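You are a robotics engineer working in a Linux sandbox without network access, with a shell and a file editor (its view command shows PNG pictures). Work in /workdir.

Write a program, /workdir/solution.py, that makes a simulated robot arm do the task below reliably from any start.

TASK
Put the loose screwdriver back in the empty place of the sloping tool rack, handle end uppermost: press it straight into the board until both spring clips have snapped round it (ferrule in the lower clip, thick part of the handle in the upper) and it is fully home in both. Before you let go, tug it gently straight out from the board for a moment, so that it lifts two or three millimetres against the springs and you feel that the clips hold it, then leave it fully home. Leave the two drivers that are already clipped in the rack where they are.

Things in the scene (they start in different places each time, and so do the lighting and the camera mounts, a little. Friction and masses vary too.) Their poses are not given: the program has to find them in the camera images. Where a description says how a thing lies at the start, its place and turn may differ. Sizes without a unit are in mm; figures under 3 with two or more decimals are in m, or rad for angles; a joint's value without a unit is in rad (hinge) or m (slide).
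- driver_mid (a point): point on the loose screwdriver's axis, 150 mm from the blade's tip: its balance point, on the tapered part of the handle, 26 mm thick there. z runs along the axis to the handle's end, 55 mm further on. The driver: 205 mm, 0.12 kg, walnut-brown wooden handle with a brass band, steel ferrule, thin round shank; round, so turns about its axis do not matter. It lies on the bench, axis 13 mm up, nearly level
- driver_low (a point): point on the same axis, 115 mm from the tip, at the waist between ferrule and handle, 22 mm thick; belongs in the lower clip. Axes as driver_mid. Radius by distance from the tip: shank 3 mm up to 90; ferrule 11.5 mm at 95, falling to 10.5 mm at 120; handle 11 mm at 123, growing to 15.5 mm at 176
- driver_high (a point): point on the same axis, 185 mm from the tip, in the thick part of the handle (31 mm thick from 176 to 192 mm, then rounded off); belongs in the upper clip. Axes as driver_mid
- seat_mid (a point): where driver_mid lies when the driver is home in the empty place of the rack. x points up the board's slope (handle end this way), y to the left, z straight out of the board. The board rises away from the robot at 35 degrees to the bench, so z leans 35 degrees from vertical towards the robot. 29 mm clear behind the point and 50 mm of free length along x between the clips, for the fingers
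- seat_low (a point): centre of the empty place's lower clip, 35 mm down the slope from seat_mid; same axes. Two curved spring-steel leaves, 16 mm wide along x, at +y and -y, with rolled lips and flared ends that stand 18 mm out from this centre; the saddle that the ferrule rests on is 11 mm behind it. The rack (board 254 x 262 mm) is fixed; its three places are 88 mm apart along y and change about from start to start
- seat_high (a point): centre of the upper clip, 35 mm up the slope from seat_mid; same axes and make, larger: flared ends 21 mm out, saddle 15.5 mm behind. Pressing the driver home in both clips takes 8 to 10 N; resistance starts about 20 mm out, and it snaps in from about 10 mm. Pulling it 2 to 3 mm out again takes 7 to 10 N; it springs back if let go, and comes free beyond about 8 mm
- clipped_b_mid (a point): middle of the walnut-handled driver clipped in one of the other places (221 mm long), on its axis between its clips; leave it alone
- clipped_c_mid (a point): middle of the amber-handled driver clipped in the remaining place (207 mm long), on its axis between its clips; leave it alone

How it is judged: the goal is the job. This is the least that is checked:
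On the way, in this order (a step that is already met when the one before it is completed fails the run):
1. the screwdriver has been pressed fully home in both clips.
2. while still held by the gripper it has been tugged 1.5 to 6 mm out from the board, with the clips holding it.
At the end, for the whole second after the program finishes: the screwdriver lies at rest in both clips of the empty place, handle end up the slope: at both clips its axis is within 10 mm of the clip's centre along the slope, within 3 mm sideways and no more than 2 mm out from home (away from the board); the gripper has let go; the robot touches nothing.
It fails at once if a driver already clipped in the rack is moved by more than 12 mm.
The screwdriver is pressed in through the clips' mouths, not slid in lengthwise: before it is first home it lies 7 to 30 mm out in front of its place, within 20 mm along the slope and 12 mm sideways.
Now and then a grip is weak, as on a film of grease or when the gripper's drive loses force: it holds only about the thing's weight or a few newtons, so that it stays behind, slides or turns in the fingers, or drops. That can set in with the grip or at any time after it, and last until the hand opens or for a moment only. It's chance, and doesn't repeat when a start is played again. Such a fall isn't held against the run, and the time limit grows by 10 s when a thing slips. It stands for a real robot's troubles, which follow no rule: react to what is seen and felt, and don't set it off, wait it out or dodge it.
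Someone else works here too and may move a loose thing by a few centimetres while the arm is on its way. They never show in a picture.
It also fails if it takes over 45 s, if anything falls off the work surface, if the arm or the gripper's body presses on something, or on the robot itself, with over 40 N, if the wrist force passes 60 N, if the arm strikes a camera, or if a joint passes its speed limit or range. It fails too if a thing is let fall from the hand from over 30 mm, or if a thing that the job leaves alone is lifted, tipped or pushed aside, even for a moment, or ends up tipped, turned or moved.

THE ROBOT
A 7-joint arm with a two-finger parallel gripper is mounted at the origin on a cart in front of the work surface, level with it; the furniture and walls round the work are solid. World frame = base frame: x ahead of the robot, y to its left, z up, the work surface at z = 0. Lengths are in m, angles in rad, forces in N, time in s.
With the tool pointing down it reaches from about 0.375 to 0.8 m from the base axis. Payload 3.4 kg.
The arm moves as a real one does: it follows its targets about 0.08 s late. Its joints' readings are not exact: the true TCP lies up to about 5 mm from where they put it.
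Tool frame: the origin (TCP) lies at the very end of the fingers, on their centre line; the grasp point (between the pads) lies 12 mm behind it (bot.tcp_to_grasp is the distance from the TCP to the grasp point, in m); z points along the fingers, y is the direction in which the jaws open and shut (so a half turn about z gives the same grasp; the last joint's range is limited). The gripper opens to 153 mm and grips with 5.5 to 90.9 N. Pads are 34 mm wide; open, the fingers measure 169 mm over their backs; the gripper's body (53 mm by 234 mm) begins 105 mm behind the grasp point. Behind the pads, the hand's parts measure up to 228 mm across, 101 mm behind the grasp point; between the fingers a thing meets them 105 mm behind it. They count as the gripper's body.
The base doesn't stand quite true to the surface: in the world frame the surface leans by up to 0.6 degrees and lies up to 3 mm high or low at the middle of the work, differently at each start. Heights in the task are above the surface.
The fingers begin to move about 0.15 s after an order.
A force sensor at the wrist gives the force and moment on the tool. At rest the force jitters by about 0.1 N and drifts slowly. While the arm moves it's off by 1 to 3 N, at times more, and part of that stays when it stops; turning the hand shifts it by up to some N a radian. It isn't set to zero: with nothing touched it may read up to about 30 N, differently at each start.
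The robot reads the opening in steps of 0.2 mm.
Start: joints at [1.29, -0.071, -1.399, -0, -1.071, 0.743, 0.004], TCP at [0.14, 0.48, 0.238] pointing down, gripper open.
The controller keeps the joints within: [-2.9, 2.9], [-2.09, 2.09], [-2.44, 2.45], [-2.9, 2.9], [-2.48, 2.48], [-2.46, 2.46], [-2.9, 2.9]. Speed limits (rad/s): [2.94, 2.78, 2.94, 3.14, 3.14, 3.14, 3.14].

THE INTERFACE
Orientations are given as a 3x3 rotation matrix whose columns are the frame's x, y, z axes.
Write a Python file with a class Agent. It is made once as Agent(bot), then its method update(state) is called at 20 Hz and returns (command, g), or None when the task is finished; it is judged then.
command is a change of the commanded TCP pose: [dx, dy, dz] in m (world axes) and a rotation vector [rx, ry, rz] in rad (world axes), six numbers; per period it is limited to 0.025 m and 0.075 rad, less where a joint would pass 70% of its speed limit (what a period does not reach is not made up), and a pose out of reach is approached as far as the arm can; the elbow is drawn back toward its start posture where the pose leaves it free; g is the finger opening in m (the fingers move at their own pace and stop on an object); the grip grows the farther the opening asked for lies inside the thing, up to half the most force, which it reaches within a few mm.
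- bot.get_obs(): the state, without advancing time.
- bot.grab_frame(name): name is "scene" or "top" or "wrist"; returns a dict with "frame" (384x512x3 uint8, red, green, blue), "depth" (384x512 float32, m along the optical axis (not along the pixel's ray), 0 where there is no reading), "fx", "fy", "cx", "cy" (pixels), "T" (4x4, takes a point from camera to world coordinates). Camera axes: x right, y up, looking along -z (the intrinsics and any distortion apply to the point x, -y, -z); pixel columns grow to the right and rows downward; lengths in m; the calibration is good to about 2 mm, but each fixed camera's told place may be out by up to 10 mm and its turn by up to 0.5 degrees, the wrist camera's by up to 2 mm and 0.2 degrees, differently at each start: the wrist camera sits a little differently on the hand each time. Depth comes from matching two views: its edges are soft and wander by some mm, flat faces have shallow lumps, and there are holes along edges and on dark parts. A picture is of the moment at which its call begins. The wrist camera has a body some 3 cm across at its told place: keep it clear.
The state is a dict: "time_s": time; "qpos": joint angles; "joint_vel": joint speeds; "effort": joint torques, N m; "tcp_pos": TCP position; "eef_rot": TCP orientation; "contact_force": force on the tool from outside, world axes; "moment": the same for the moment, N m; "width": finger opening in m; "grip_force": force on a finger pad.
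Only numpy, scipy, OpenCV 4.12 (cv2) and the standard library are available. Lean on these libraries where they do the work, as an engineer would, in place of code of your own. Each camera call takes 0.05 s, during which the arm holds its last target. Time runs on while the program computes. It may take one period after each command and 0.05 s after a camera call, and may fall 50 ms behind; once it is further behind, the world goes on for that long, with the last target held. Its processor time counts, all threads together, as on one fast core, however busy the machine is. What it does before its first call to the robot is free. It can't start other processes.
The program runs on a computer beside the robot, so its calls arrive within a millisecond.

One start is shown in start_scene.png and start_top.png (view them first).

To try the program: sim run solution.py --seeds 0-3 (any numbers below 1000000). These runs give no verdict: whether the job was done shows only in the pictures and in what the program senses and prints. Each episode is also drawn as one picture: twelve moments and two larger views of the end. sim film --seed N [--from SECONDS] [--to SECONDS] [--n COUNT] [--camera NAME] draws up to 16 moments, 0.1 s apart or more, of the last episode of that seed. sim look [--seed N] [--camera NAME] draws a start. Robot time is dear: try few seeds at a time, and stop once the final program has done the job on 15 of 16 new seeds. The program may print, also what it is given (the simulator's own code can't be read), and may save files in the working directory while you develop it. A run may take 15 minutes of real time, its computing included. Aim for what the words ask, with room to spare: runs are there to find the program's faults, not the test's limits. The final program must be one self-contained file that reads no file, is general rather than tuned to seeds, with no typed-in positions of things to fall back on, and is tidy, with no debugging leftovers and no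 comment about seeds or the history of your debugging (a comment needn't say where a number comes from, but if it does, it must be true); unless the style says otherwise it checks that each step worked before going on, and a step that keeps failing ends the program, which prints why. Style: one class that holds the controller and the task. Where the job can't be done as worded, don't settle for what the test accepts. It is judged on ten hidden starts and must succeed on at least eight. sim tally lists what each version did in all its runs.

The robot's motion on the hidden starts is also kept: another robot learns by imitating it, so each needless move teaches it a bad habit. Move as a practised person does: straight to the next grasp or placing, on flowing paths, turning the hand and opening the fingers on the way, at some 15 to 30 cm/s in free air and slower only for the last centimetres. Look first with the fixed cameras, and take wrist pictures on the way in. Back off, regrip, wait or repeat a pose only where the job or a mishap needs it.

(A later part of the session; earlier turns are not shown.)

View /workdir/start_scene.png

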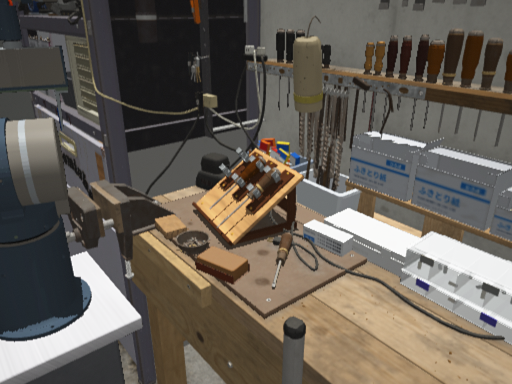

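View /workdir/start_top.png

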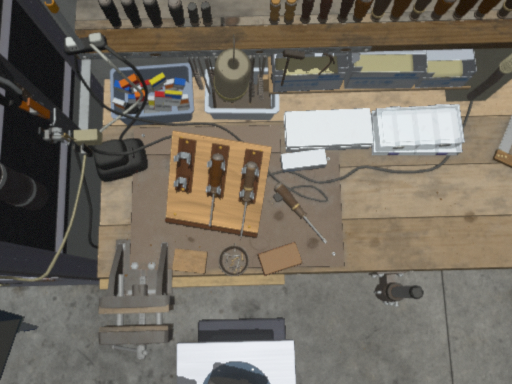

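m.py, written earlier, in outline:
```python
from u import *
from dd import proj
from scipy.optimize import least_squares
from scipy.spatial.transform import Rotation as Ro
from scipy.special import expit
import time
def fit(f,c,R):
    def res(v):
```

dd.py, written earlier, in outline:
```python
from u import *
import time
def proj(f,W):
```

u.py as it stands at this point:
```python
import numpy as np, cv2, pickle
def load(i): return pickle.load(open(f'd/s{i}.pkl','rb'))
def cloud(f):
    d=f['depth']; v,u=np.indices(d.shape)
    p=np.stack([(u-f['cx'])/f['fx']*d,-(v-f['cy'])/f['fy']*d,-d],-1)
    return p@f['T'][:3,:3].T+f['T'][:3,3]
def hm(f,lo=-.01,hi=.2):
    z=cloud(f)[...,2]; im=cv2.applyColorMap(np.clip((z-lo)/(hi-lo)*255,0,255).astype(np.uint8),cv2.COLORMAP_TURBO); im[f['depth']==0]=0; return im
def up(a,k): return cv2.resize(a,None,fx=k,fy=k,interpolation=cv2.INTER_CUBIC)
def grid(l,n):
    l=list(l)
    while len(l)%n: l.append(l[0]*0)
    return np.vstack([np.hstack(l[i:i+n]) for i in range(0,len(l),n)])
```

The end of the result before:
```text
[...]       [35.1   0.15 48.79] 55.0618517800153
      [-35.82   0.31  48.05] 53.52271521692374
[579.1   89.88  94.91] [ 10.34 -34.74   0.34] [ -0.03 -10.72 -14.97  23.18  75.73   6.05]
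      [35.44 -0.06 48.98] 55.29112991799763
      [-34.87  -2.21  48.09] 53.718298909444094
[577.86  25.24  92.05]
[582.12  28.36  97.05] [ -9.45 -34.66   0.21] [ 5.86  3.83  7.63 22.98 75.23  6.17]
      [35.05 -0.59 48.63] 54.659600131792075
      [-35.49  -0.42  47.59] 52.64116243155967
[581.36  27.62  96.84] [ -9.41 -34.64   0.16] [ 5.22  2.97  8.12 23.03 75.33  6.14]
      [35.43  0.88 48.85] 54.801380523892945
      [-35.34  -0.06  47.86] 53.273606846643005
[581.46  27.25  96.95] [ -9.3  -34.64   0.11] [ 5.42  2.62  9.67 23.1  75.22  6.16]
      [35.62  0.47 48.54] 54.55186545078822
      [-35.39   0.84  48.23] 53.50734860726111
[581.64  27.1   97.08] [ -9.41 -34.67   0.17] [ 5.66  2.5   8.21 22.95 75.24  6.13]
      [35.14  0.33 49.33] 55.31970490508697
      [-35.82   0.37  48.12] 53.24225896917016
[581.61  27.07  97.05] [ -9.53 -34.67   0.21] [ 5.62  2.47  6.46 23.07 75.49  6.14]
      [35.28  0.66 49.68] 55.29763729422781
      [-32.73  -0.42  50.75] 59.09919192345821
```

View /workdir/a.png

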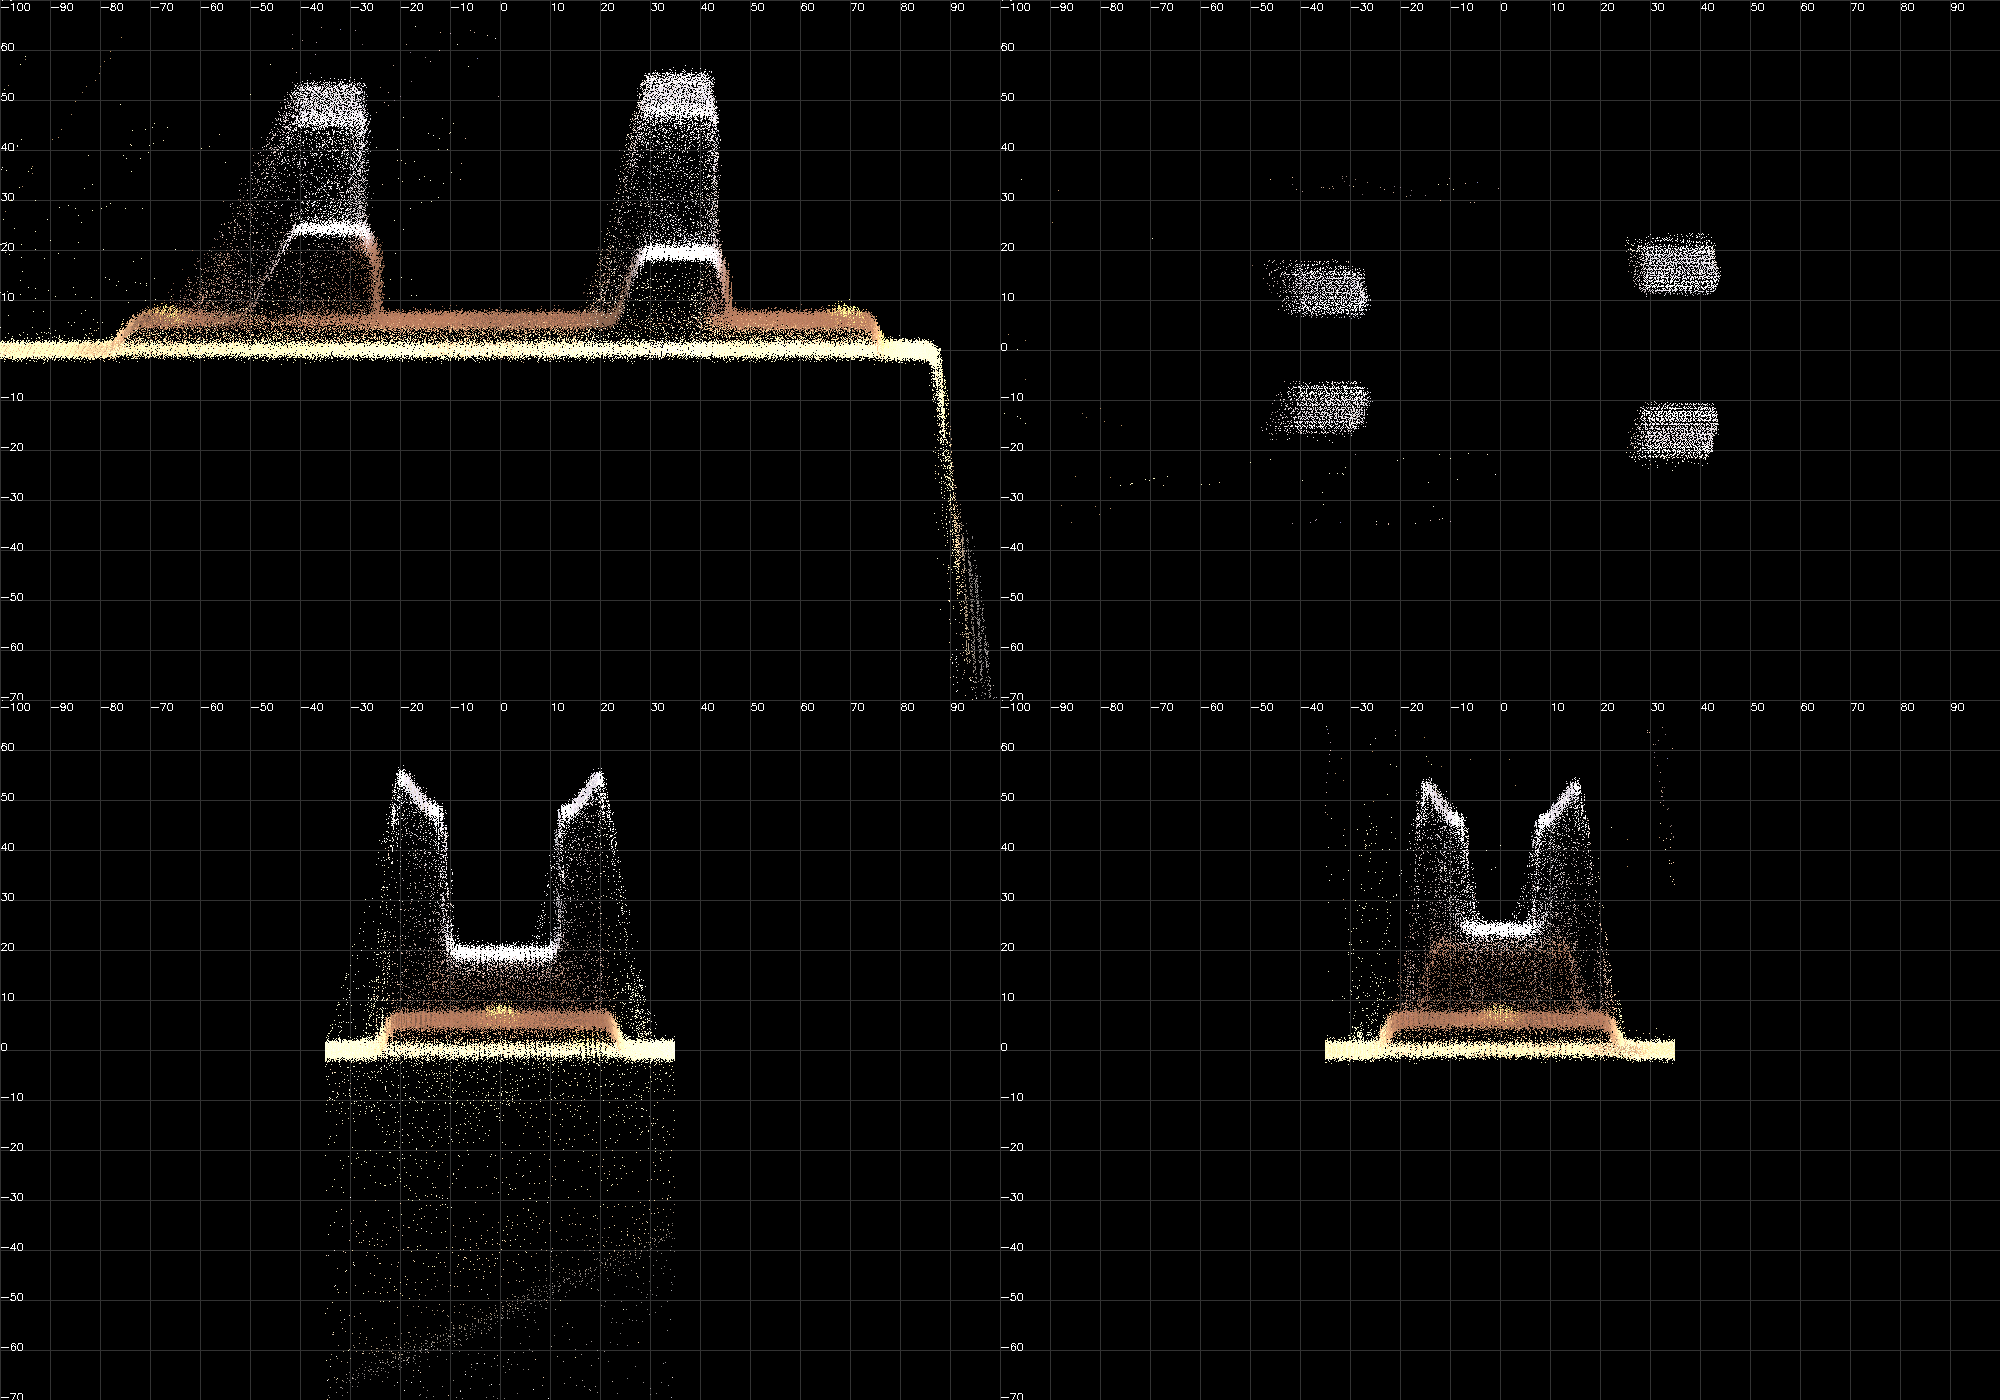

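```bash
cd /workdir; cat > m2.py <<'E'
from m import *
from dd import S,RAD
A=[];C=[]
for n in ('60','-97','120'):
    log,fr,(c,R,d,y,k)=pickle.load(open(f'd/e{n}.pkl','rb')); print(d*1e3,np.degrees(y))
    for f in fr[7:]:
        P=cloud(f)[f['depth']>0]; col=f['frame'][f['depth']>0]
        k=np.linalg.norm(P-d,axis=1)<.13; P=P[k]; col=col[k]; z=np.median(P[:,2])
        def sr(v,P):
            a=np.array([np.cos(v[3])*np.cos(v[4]),np.sin(v[3])*np.cos(v[4]),np.sin(v[4])]); s=(P-v[:3])@a
            return s,np.linalg.norm(P-v[:3]-s[:,None]*a,axis=1)
        v=np.r_[d[:2],z+.013,y,0]
        for tol in (.012,.004,.003):
            s,r=sr(v,P); Q=P[(P[:,2]>z+.014)&(r<np.interp(s,S,RAD)+tol)&(abs(s)<.07)]
            def res(v): s,r=sr(v,Q); return (r-np.interp(s,S,RAD))*1e3
            v=least_squares(res,v,loss='soft_l1',x_scale=[.001]*3+[.02]*2).x
        print('  ',v[:3]*1e3,np.degrees(v[3:]),z*1e3,len(Q))
        s,r=sr(v,P); k=(P[:,2]>z+.015)&(r<.025); A.append(np.c_[s,r][k]); C.append(np.clip(col[k][:,::-1]*2.,0,255))
cv2.imwrite('a.png',scat(np.vstack(A),np.vstack(C),(600,1800),11000)[:330])
E
python3 m2.py
```

View /workdir/a.png

```text
[ 529.   -102.     16.27] 59.999999999999986
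   [527.94 -98.4   18.92] [58.84  2.9 ] 5.937982065467473 1477
   [528.04 -97.95  18.77] [58.13  2.65] 5.5676555510072445 2127
   [528.02 -98.1   18.74] [58.29  2.53] 5.618469820752758 2410
   [528.19 -98.11  18.7 ] [58.75  2.6 ] 5.72641651081679 2832
   [528.18 -98.03  18.65] [58.5   2.66] 5.9607117748726735 3328
[ 490.   -228.      9.73] -97.49999999999999
   [ 501.05 -233.31   14.44] [-97.36   3.02] 0.9541289260098784 1521
   [ 500.96 -237.23   15.17] [-97.65   2.26] 1.3091818153574408 2126
   [ 500.97 -236.12   15.11] [-97.43   2.51] 1.3730749637307638 2440
   [ 500.88 -236.49   15.21] [-97.41   2.48] 1.413395764456149 2879
   [ 500.8  -237.03   15.25] [-97.23   2.29] 1.4560140572875968 3416
[ 532.   -201.      7.38] 119.99999999999997
   [ 545.75 -200.01   17.73] [119.91   1.83] 4.097190723382965 1437
   [ 545.1  -200.2    17.26] [119.55   2.23] 3.616314770811868 2181
   [ 544.85 -200.41   17.22] [119.2    2.25] 3.6133376498218017 2501
   [ 544.45 -200.27   17.25] [118.99   2.08] 3.6205354916440946 2956
   [ 544.26 -200.1    17.2 ] [118.8    2.05] 3.635675039948383 3450
```

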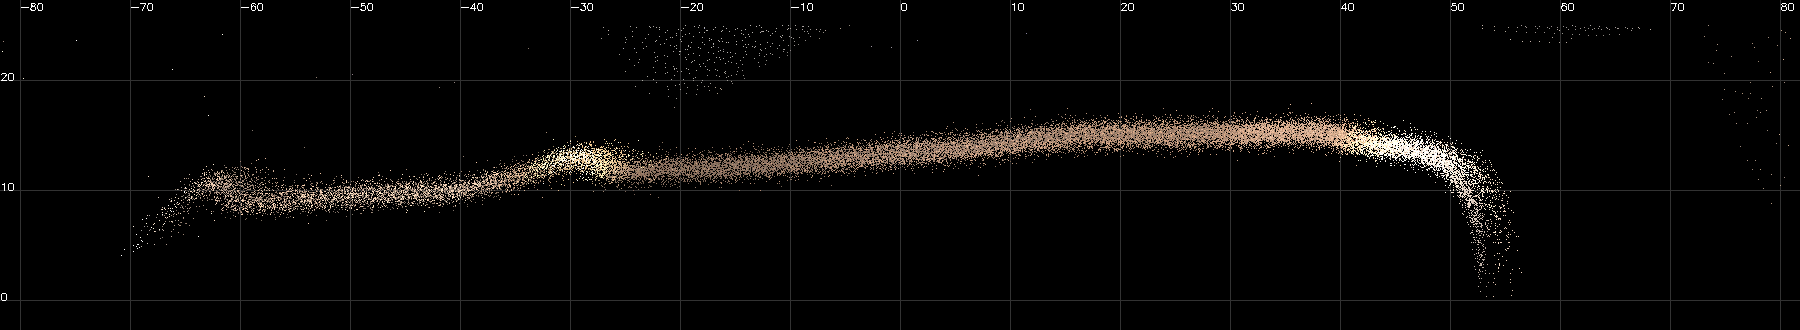

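```bash
cd /workdir; cat > solution.py <<'E'
"""Pick up the loose screwdriver, press it into the rack's empty clips, tug it and let go.

Frames: the *hand* frame is the tool frame turned half round its y axis, so that z points from
the fingertips to the wrist and x to the wrist camera's side. A *pose* is that frame as
[x, y, z, yaw, pitch, roll]. A *driver* is a pair (driver_mid, unit axis towards the handle's end).
"""
from collections import deque

import cv2
import numpy as np
from scipy import ndimage
from scipy.interpolate import BSpline
from scipy.optimize import least_squares
from scipy.spatial.transform import Rotation
from scipy.special import expit

X, Y, Z = np.eye(3)

# Robot
PERIOD = 0.05
LAG = 0.08
TOOL_TO_HAND = np.diag([-1.0, 1.0, -1.0])
YAW_RANGE = 2.8             # hand yaw either side of the arm's bearing
SPEED, ACCEL, TURN_RATE = 0.28, 0.55, 1.05
OPEN, SHUT = 0.048, 0.015

# Screwdriver: visible radius by distance from driver_mid
OUTLINE = 1e-3 * np.array([
    (-150, 3), (-63, 3), (-61, 11.3), (-58, 11.3), (-55, 9.7), (-38, 10.3), (-33, 11.5),
    (-30, 13.2), (-25, 13.2), (-22, 11.9), (-10, 12.5), (18, 15.1), (41, 15.2), (51, 12.8),
    (54, 9), (55, 0)])
MID_RADIUS = 0.0135
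HELD_WIDTH = (0.020, 0.034)

# Rack: each place is centred on a raised plate
SLOPE = np.radians(35)
PLACE_PITCH = 0.088
PLATE_HALF = (0.0754, 0.023)
PLATE_HEIGHT = 0.006
SEAT_HEIGHT = 0.035         # seat_mid out from the board's face
SEAT_TO_TOP = 0.088         # seat_mid to the board's upper edge
CLIP_OFFSET = 0.035

# Pressing and tugging
STANDOFF = 0.030
PRESS_SPEED = 0.025
HOME_FORCE = 16.0
TUG_LIFT = 0.0027
TUG_FORCE = 4.0

ATTEMPTS = 4


class Agent:
    """The task is a generator that yields one command per control period."""

    def __init__(self, bot):
        cv2.setNumThreads(1)
        self.bot = bot
        self.state = None
        self.target = None              # commanded pose
        self.sent = deque(maxlen=8)     # recent (time, commanded pose)
        self.forces = deque(maxlen=4)
        self.opening = OPEN
        self.first_look = None          # top picture of the start
        self.bench = None               # (point, normal)
        self.obstacles = None           # points high enough to meet the gripper's body
        self.rack_centre = None         # on the board's face behind the middle seat
        self.rack_axes = None
        self.place = None               # y of the empty place in the rack's frame
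        self.driver = None              # in the world
        self.grip = None                # the driver in the hand frame, None if not seen there
        self.outline_distance = self._outline_table()
        self.task = self._run()

    def update(self, state):
        self.state = state
        self.forces.append(state["contact_force"])
        if self.target is None:
            self.target = self._pose(*self._hand(), near_yaw=0.0)
        return next(self.task, None)

    #TASK

    # ------------------------------------------------------------------ perception

    def _look(self, camera):
        """Take a picture and add its world points; a wrist picture leaves out the hand itself."""
        self.state = self.bot.get_obs()
        view = dict(self.bot.grab_frame(camera))
        self.sent.append((self.state["time_s"] + PERIOD, self.target.copy()))
        depth = view["depth"]
        rows, cols = np.indices(depth.shape, dtype=np.float32)
        rays = np.dstack([(cols - view["cx"]) / view["fx"], (view["cy"] - rows) / view["fy"],
                          -np.ones_like(depth)])
        view["points"] = cv2.transform(rays * depth[..., None], view["T"][:3])
        view["valid"] = depth > 0
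        if camera == "wrist":
            origin, axes = self._hand()
            x, y, z = cv2.split(cv2.transform(view["points"], np.c_[axes.T, -origin @ axes]))
            fingers = (abs(x) < 0.021) & (abs(y) > self.state["width"] / 2 - 0.003) & (z > -0.003)
            view["valid"] &= ~(fingers & (abs(y) < self.state["width"] / 2 + 0.035)) & (z < 0.09)
        return view

    @staticmethod
    def _plane(points):
        centre = points.mean(axis=0, dtype=float)
        normal = np.linalg.eigh(np.cov(points.T))[1][:, 0]
        return centre, normal * np.sign(normal[2])

    def _find_bench(self, view):
        points = view["points"][view["valid"]]
        near = np.linalg.norm(points[:, :2] - self.rack_centre[:2], axis=1) < 0.3
        points = points[near & (abs(points[:, 2]) < 0.03)]
        centre, normal = np.median(points, axis=0), Z
        for band in (0.008, 0.005, 0.005):
            centre, normal = self._plane(points[abs((points - centre) @ normal) < band])
        self.bench = centre, normal

    def _find_rack(self, view):
        """Find the board as the largest face of the right slope, then its empty place."""
        points = view["points"]
        work = (view["valid"] & (points[..., 2] > 0.03) & (points[..., 2] < 0.25)
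                & (points[..., 0] > 0.3) & (np.hypot(points[..., 0], points[..., 1]) < 0.9))
        cloud = points[work]
        votes = []
        for yaw in np.radians(np.arange(-44, 45, 2)):
            normal = Rotation.from_euler("ZY", [yaw, -SLOPE]).apply(Z)
            count, edges = np.histogram(cloud @ normal, 400, (-0.8, 0.4))
            count = np.convolve(count, np.ones(3), "same")
            votes.append((count.max(), normal * (edges[count.argmax()] + 0.0015), normal))
        _, centre, normal = max(votes, key=lambda vote: vote[0])
        flat = np.zeros_like(work)
        for _ in range(3):
            flat[work] = abs((cloud - centre) @ normal) < 0.005
            labels, count = ndimage.label(cv2.medianBlur(flat.astype(np.uint8), 3))
            if count == 0:
                return False
            board = points[flat & (labels == 1 + np.bincount(labels.ravel())[1:].argmax())]
            centre, normal = self._plane(board)
        left = self._unit(np.cross(normal, Z))
        axes = np.c_[np.cross(left, normal), left, normal]
        low, high = np.percentile((board - centre) @ axes, [0.5, 99.5], axis=0)
        if not 0.22 < high[1] - low[1] < 0.30:
            return False
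        self.rack_centre = centre + axes @ [high[0] - SEAT_TO_TOP, (low[1] + high[1]) / 2, 0]
        self.rack_axes = axes
        self.obstacles = cloud[cloud[:, 2] > 0.08]
        x, y, z = ((cloud - self.rack_centre) @ axes).T
        places = PLACE_PITCH * np.arange(-1, 2)
        heights = [np.median(z[(abs(x) < 0.018) & (abs(y - place) < 0.01)]) for place in places]
        self.place = places[np.argmin(heights)]
        return min(heights) < SEAT_HEIGHT - 0.01

    def _refine_rack(self, view):
        """Fit the board's face and its three plates to a wrist picture."""
        centre, axes = self.rack_centre, self.rack_axes
        points = view["points"][view["valid"]][::3]
        x, y, z = ((points - centre) @ axes).T
        points = points[(x > -0.15) & (x < 0.1) & (abs(y) < 0.14) & (abs(z) < 0.025)]

        def aside(y):
            return abs((y + PLACE_PITCH / 2) % PLACE_PITCH - PLACE_PITCH / 2)

        for band in (0.012, 0.003, 0.002):
            x, y, z = ((points - centre) @ axes).T
            bare = (aside(y) > PLATE_HALF[1] + 0.01) | (x < -PLATE_HALF[0] - 0.015)
            if bare.sum() < 400:
                return False
            middle, normal = self._plane(points[bare & (abs(z - np.median(z[bare])) < band)])
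            left = self._unit(np.cross(normal, axes[:, 0]))
            axes = np.c_[np.cross(left, normal), left, normal]
            centre = centre - normal * ((centre - middle) @ normal)
        local = (points - centre) @ axes
        local = local[(abs(local[:, 2] - PLATE_HEIGHT / 2) < 0.005) & (local[:, 0] > -0.1)]
        x, y, z = local[::1 + len(local) // 4000].T

        def misfit(shift, blur):
            along, across = x - shift[0] + shift[2] * y, y - shift[1] - shift[2] * x
            plate = (expit((PLATE_HALF[0] - abs(along)) / blur)
                     * expit((PLATE_HALF[1] - aside(across)) / blur))
            return z / PLATE_HEIGHT - plate

        shift = np.zeros(3)
        for blur in (0.004, 0.001):
            shift = least_squares(misfit, shift, x_scale=[0.01, 0.01, 0.1], args=(blur,),
                                  ftol=1e-3, max_nfev=8).x
        if np.mean(abs(misfit(shift, 0.001)) < 0.4) < 0.9:
            return False
        self.rack_centre = centre + axes[:, :2] @ shift[:2]
        self.rack_axes = axes @ Rotation.from_rotvec(shift[2] * Z).as_matrix()
        return True

    @staticmethod
    def _outline_table():
        """Signed distance to the driver's surface, on a 0.25 mm grid of (along + 0.16, radius)."""
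        along, radius = np.mgrid[-0.16:0.09:0.00025, 0:0.04:0.00025]
        inside = radius < np.interp(along, *OUTLINE.T, left=0, right=0)
        cells = ndimage.distance_transform_edt(~inside) - ndimage.distance_transform_edt(inside)
        return 0.00025 * ndimage.gaussian_filter(cells, 2)

    def _surface_distance(self, points, mid, axis):
        along = (points - mid) @ axis
        radius = np.linalg.norm(points - mid - np.outer(along, axis), axis=1)
        cells = np.array([along + 0.16, radius]) / 0.00025
        return ndimage.map_coordinates(self.outline_distance, cells, order=1, mode="nearest")

    def _mismatch(self, view, mids, axes):
        """For each trial driver, how badly (0..1) the depth misses its body and the gap round it."""
        spine = np.linspace(-0.054, 0.044, 8)
        body = [(s, 0, np.interp(s, *OUTLINE.T)) for s in spine]
        body += [(s, t, 0.012) for s in (0.018, 0.038) for t in (-0.009, 0.009)]
        gap = [(s, side * (np.interp(s, *OUTLINE.T) + 0.007), 0.003)
               for s in (-0.075, -0.05, -0.035, -0.01, 0.025, 0.045) for side in (-1, 1)]
        gap += [(0.065, 0, 0.003), (-0.075, 0, 0.01)]
        camera, eye = view["T"][:3, :3], view["T"][:3, 3]
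        mids, axes = np.float32((mids - eye) @ camera), np.float32(axes @ camera)
        across = self._unit(np.cross(axes, mids))
        frames = np.stack([axes, across, np.cross(axes, across), mids], axis=-1)
        samples = np.float32([(*sample, 1) for sample in body + gap])
        x, y, z = (frames[:, i] @ samples.T for i in range(3))
        seen = np.vstack([
            cv2.remap(view["depth"], np.float32(view["cx"] - view["fx"] * x[part] / z[part]),
                      np.float32(view["cy"] + view["fy"] * y[part] / z[part]), cv2.INTER_NEAREST)
            for part in (slice(i, i + 30000) for i in range(0, len(z), 30000))])
        behind = (seen + z) / 0.007
        behind[:, len(body):] = np.minimum(behind[:, len(body):] - 0.5, 0)
        cost = np.where(seen > 0, np.minimum(behind ** 2, 1), 0.5)
        return cost[:, :len(body)].mean(axis=1), cost[:, len(body):].mean(axis=1)

    def _search_driver(self, view, spots, directions, most=350):
        """Try driver_mid behind each spot with each direction; return (cost, best driver)."""
        if len(spots) == 0:
            return np.inf, None
        spots = np.random.default_rng(0).permutation(spots)[:most]
        mids = spots + MID_RADIUS * self._unit(spots - view["T"][:3, 3])
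        mids, axes = np.repeat(mids, len(directions), axis=0), np.tile(directions, (len(mids), 1))
        cost = sum(self._mismatch(view, mids, axes))
        best = cost.argmin()
        return cost[best], (mids[best], axes[best])

    def _fit_driver(self, view, guess):
        """Fit the driver's surface to a wrist picture; None if it does not lie near the guess."""
        if guess is None:
            return None
        mid, axis = guess
        points = view["points"][view["valid"] & (cv2.inRange(view["points"], mid - 0.08, mid + 0.08) > 0)]
        sideways = np.linalg.svd(axis[None])[2][1:]

        def moved(change):
            return mid + change[:3], self._unit(axis + change[3:] @ sideways)

        change = np.zeros(5)
        for band in (0.006, 0.003, 0.002):
            centre, direction = moved(change)
            facing = self._unit(np.cross(direction, np.cross(view["T"][:3, 3] - centre, direction)))
            near = points[(points - centre) @ facing > 0.004]
            near = near[abs(self._surface_distance(near, centre, direction)) < band]
            if len(near) < 150:
                return None
            near = near[::1 + len(near) // 900]
            change = least_squares(lambda c: 1e3 * self._surface_distance(near, *moved(c)), change,
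                                   x_scale=[0.005] * 3 + [0.1] * 2, loss="soft_l1", f_scale=0.7,
                                   ftol=1e-3, max_nfev=7).x
        mid, axis = moved(change)
        return (mid, axis) if self._mismatch(view, mid[None], axis[None])[0][0] < 0.15 else None

    @staticmethod
    def _directions(yaws, pitches):
        yaw, pitch = (grid.ravel() for grid in np.meshgrid(np.radians(yaws), np.radians(pitches)))
        return np.c_[np.cos(yaw) * np.cos(pitch), np.sin(yaw) * np.cos(pitch), np.sin(pitch)]

    @staticmethod
    def _unit(vectors):
        return vectors / np.linalg.norm(vectors, axis=-1, keepdims=True)

    def _hand(self):
        return self.state["tcp_pos"], self.state["eef_rot"] @ TOOL_TO_HAND
E
cat > off.py <<'E'
from u import *
import solution as S, time
np.set_printoptions(suppress=True,linewidth=200,precision=2)
class B:
    def get_obs(s): return s.st
    def grab_frame(s,n): return s.f
b=B(); a=S.Agent(b); a.target=np.zeros(6)
def look(f,st,n): b.f=f; b.st=st; return a._look(n)
def sh(d): return None if d is None else (d[0]*1e3,np.degrees([np.arctan2(d[1][1],d[1][0]),np.arcsin(d[1][2])]))
T=time.process_time
if __name__=='__main__':
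  for i in range(8):
    d=load(i); t=T(); v=look(d['top'],d['st'],'top'); ok=a._find_rack(v); a._find_bench(v); t1=T()
    P=v['points'][v['valid']]; h=(P-a.bench[0])@a.bench[1]; r=np.hypot(P[:,0],P[:,1])
    P=P[(h>.02)&(h<.034)&(r>.33)&(r<.82)&(P[:,0]>.25)]; D=a._directions(np.arange(0,360,7.5),[2.5])
    c,dr=a._search_driver(v,P,D,4000); t2=T()
    print(i,ok,a.rack_centre*1e3,a.place,len(P),sh(dr),'c %.2f flip %.2f other %.2f'%(c,a._search_driver(v,P[np.linalg.norm(P-dr[0],axis=1)<.06],D[D@dr[1]<0],4000)[0],a._search_driver(v,P[np.linalg.norm(P-dr[0],axis=1)>.06],D,4000)[0]),round(t1-t,3),round(t2-t1,3))
    if i in (0,1,4):
        log,fr,_=pickle.load(open('d/e%s.pkl'%{0:60,1:-97,4:120}[i],'rb')); r0=a.rack_centre,a.rack_axes
        for f in fr[:6]:
            a.rack_centre,a.rack_axes=r0; t=T(); v=look(f,f['st'],'wrist'); t1=T(); ok=a._refine_rack(v); print('   R',ok,a.rack_centre*1e3,np.degrees(S.Rotation.from_matrix(a.rack_axes).as_euler('ZYX')),round(t1-t,3),round(T()-t1,3))
        for f in fr[6:]:
            v=look(f,f['st'],'wrist'); t=T(); P=v['points'][v['valid']]; P=P[np.linalg.norm(P-dr[0],axis=1)<.08]; 
            if not len(P): continue
            h=P[:,2]-np.median(P[:,2]); P=P[(h>.02)&(h<.034)]
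            c,g=a._search_driver(v,P,D); t1=T(); e=a._fit_driver(v,g); print('   D',len(P),round(c,2),sh(g),sh(e),e and np.ravel(a._mismatch(v,e[0][None],e[1][None])),round(t1-t,3),round(T()-t1,3))
E
OMP_NUM_THREADS=1 OPENBLAS_NUM_THREADS=1 python3 off.py
```

```text
Traceback (most recent call last):
  File "/workdir/off.py", line 7, in <module>
    b=B(); a=S.Agent(b); a.target=np.zeros(6)
             ~~~~~~~^^^
  File "/workdir/solution.py", line 74, in __init__
    self.task = self._run()
                ^^^^^^^^^
AttributeError: 'Agent' object has no attribute '_run'
```

```bash
cd /workdir; sed -i 's/^b=B(); a=/S.Agent._run=lambda s:None\nb=B(); a=/' off.py; OMP_NUM_THREADS=1 OPENBLAS_NUM_THREADS=1 python3 off.py
```

```text
0 True [647.55  86.99 117.07] 0.0 3247 (array([ 533.26, -100.91,   16.62]), array([60. ,  2.5])) c 0.24 flip 0.43 other 0.41 0.039 0.148
   R True [646.16  92.8  118.79] [-11.62 -34.69   1.16] 0.004 0.012
   R True [645.12  92.39 119.77] [-11.22 -34.89   0.9 ] 0.002 0.012
   R True [644.42  92.15 119.68] [-11.14 -34.93   0.85] 0.002 0.011
   R True [644.73  92.11 119.84] [-11.16 -34.92   0.88] 0.002 0.011
   R True [644.58  91.53 119.8 ] [-11.28 -34.91   0.88] 0.002 0.011
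   R True [644.6   91.43 119.77] [-11.23 -34.91   0.87] 0.002 0.012
   D 560 0.55 (array([571.16, -80.41,  16.47]), array([157.5,   2.5])) None None 0.011 0.01
   D 1408 0.03 (array([532.78, -93.71,  19.45]), array([60. ,  2.5])) (array([526.83, -99.93,  18.62]), array([58.46,  3.28])) [0.02 0.  ] 0.011 0.014
   D 2059 0.03 (array([528.88, -96.55,  18.28]), array([60. ,  2.5])) (array([526.82, -99.95,  18.43]), array([58.32,  3.23])) [0.02 0.  ] 0.011 0.012
   D 2336 0.02 (array([526.41, -98.77,  18.93]), array([60. ,  2.5])) (array([ 526.83, -100.03,   18.35]), array([58.23,  3.18])) [0.01 0.  ] 0.01 0.014
   D 2761 0.05 (array([530.26, -97.2 ,  19.3 ]), array([60. ,  2.5])) (array([527.  , -99.78,  18.36]), array([58.41,  3.25])) [0.01 0.  ] 0.01 0.014
   D 3255 0.04 (array([ 524.61, -101.13,   18.49]), array([60. ,  2.5])) (array([ 526.87, -100.03,   18.27]), array([58.26,  3.35])) [0.02 0.  ] 0.01 0.015
1 True [597.27 104.02 110.88] 0.088 3496 (array([ 487.21, -231.11,    6.73]), array([-97.5,   2.5])) c 0.13 flip 0.42 other 0.43 0.029 0.114
   R True [607.44  96.33 113.96] [ 10.48 -34.64   0.38] 0.002 0.01
   R True [607.63  95.98 114.83] [ 10.4  -34.71   0.32] 0.002 0.013
   R True [607.56  96.03 114.88] [ 10.25 -34.69   0.42] 0.002 0.012
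   R True [607.56  95.96 114.92] [ 10.35 -34.68   0.39] 0.002 0.012
   R True [607.72  95.66 115.07] [ 10.26 -34.7    0.4 ] 0.002 0.012
   R True [607.67  95.43 115.03] [ 10.2  -34.7    0.43] 0.002 0.012
   D 970 0.02 (array([ 500.49, -238.1 ,   14.05]), array([-97.5,   2.5])) (array([ 499.91, -233.74,   13.41]), array([-98.3 ,   2.51])) [0.01 0.  ] 0.011 0.011
   D 1346 0.01 (array([ 501.6 , -233.69,   14.1 ]), array([-97.5,   2.5])) (array([ 500.88, -234.51,   14.46]), array([-97.5 ,   2.86])) [0.01 0.  ] 0.01 0.011
   D 1908 0.02 (array([ 503.14, -231.7 ,   15.71]), array([-97.5,   2.5])) (array([ 501.1 , -235.92,   14.9 ]), array([-97.67,   2.67])) [0.05 0.04] 0.01 0.013
   D 2278 0.03 (array([ 503.22, -227.17,   14.43]), array([-97.5,   2.5])) (array([ 500.93, -236.19,   15.  ]), array([-97.53,   2.58])) [0.01 0.  ] 0.01 0.014
   D 2667 0.01 (array([ 501.69, -231.66,   15.08]), array([-97.5,   2.5])) (array([ 500.8 , -236.55,   15.09]), array([-97.44,   2.67])) [0.01 0.  ] 0.011 0.012
   D 3198 0.06 (array([ 501.78, -226.91,   14.61]), array([-97.5,   2.5])) (array([ 500.88, -236.61,   15.12]), array([-97.48,   2.57])) [0.01 0.04] 0.01 0.014
2 True [599.23  42.3  121.45] 0.0 3277 (array([ 502.32, -154.05,   19.46]), array([37.5,  2.5])) c 0.13 flip 0.39 other 0.41 0.03 0.062
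3 True [620.07  42.36 114.71] -0.088 3462 (array([ 521.84, -297.68,   13.66]), array([-15. ,   2.5])) c 0.21 flip 0.45 other 0.39 0.032 0.076
4 True [596.18  22.12 104.32] 0.088 3468 (array([ 531.59, -203.97,    5.5 ]), array([127.5,   2.5])) c 0.20 flip 0.48 other 0.39 0.031 0.067
   R True [610.4   25.1  115.36] [ -9.42 -34.47   0.24] 0.002 0.011
   R True [610.46  23.57 116.89] [ -9.46 -34.66   0.18] 0.002 0.012
   R True [609.72  22.73 116.69] [ -9.4  -34.62   0.18] 0.002 0.012
   R True [609.79  22.56 116.75] [ -9.37 -34.63   0.14] 0.002 0.011
   R True [609.88  22.06 116.9 ] [ -9.35 -34.66   0.13] 0.002 0.012
   R True [610.05  22.23 116.99] [ -9.58 -34.66   0.24] 0.002 0.013
   D 327 0.74 (array([ 550.35, -132.18,   12.32]), array([0. , 2.5])) None None 0.01 0.01
   D 1410 0.25 (array([ 546.32, -204.67,   16.56]), array([112.5,   2.5])) (array([ 546.57, -201.82,   17.35]), array([119.22,   2.52])) [0.05 0.29] 0.01 0.012
   D 2117 0.02 (array([ 546.93, -203.81,   16.99]), array([120. ,   2.5])) (array([ 546.08, -202.2 ,   16.93]), array([119.42,   2.8 ])) [0.02 0.  ] 0.01 0.013
   D 2468 0.04 (array([ 544.37, -201.88,   18.09]), array([120. ,   2.5])) (array([ 545.86, -202.31,   16.91]), array([119.16,   2.74])) [0.01 0.  ] 0.011 0.014
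   D 2949 0.02 (array([ 547.1 , -204.36,   17.29]), array([120. ,   2.5])) (array([ 545.58, -202.17,   16.9 ]), array([119.06,   2.75])) [0.01 0.  ] 0.01 0.012
   D 3475 0.16 (array([ 539.98, -195.  ,   18.63]), array([120. ,   2.5])) (array([ 545.41, -202.02,   16.84]), array([119.25,   2.56])) [0.01 0.21] 0.01 0.016
5 True [627.34  72.75 110.57] 0.0 3491 (array([ 501.25, -232.67,    5.76]), array([97.5,  2.5])) c 0.15 flip 0.39 other 0.43 0.03 0.083
6 True [598.17  53.22 116.68] 0.0 3347 (array([ 521.03, -289.18,   17.61]), array([-7.5,  2.5])) c 0.21 flip 0.41 other 0.43 0.032 0.062
7 True [616.39  58.59 117.87] -0.088 3418 (array([ 540.61, -240.39,   16.72]), array([-112.5,    2.5])) c 0.20 flip 0.41 other 0.46 0.032 0.067
```

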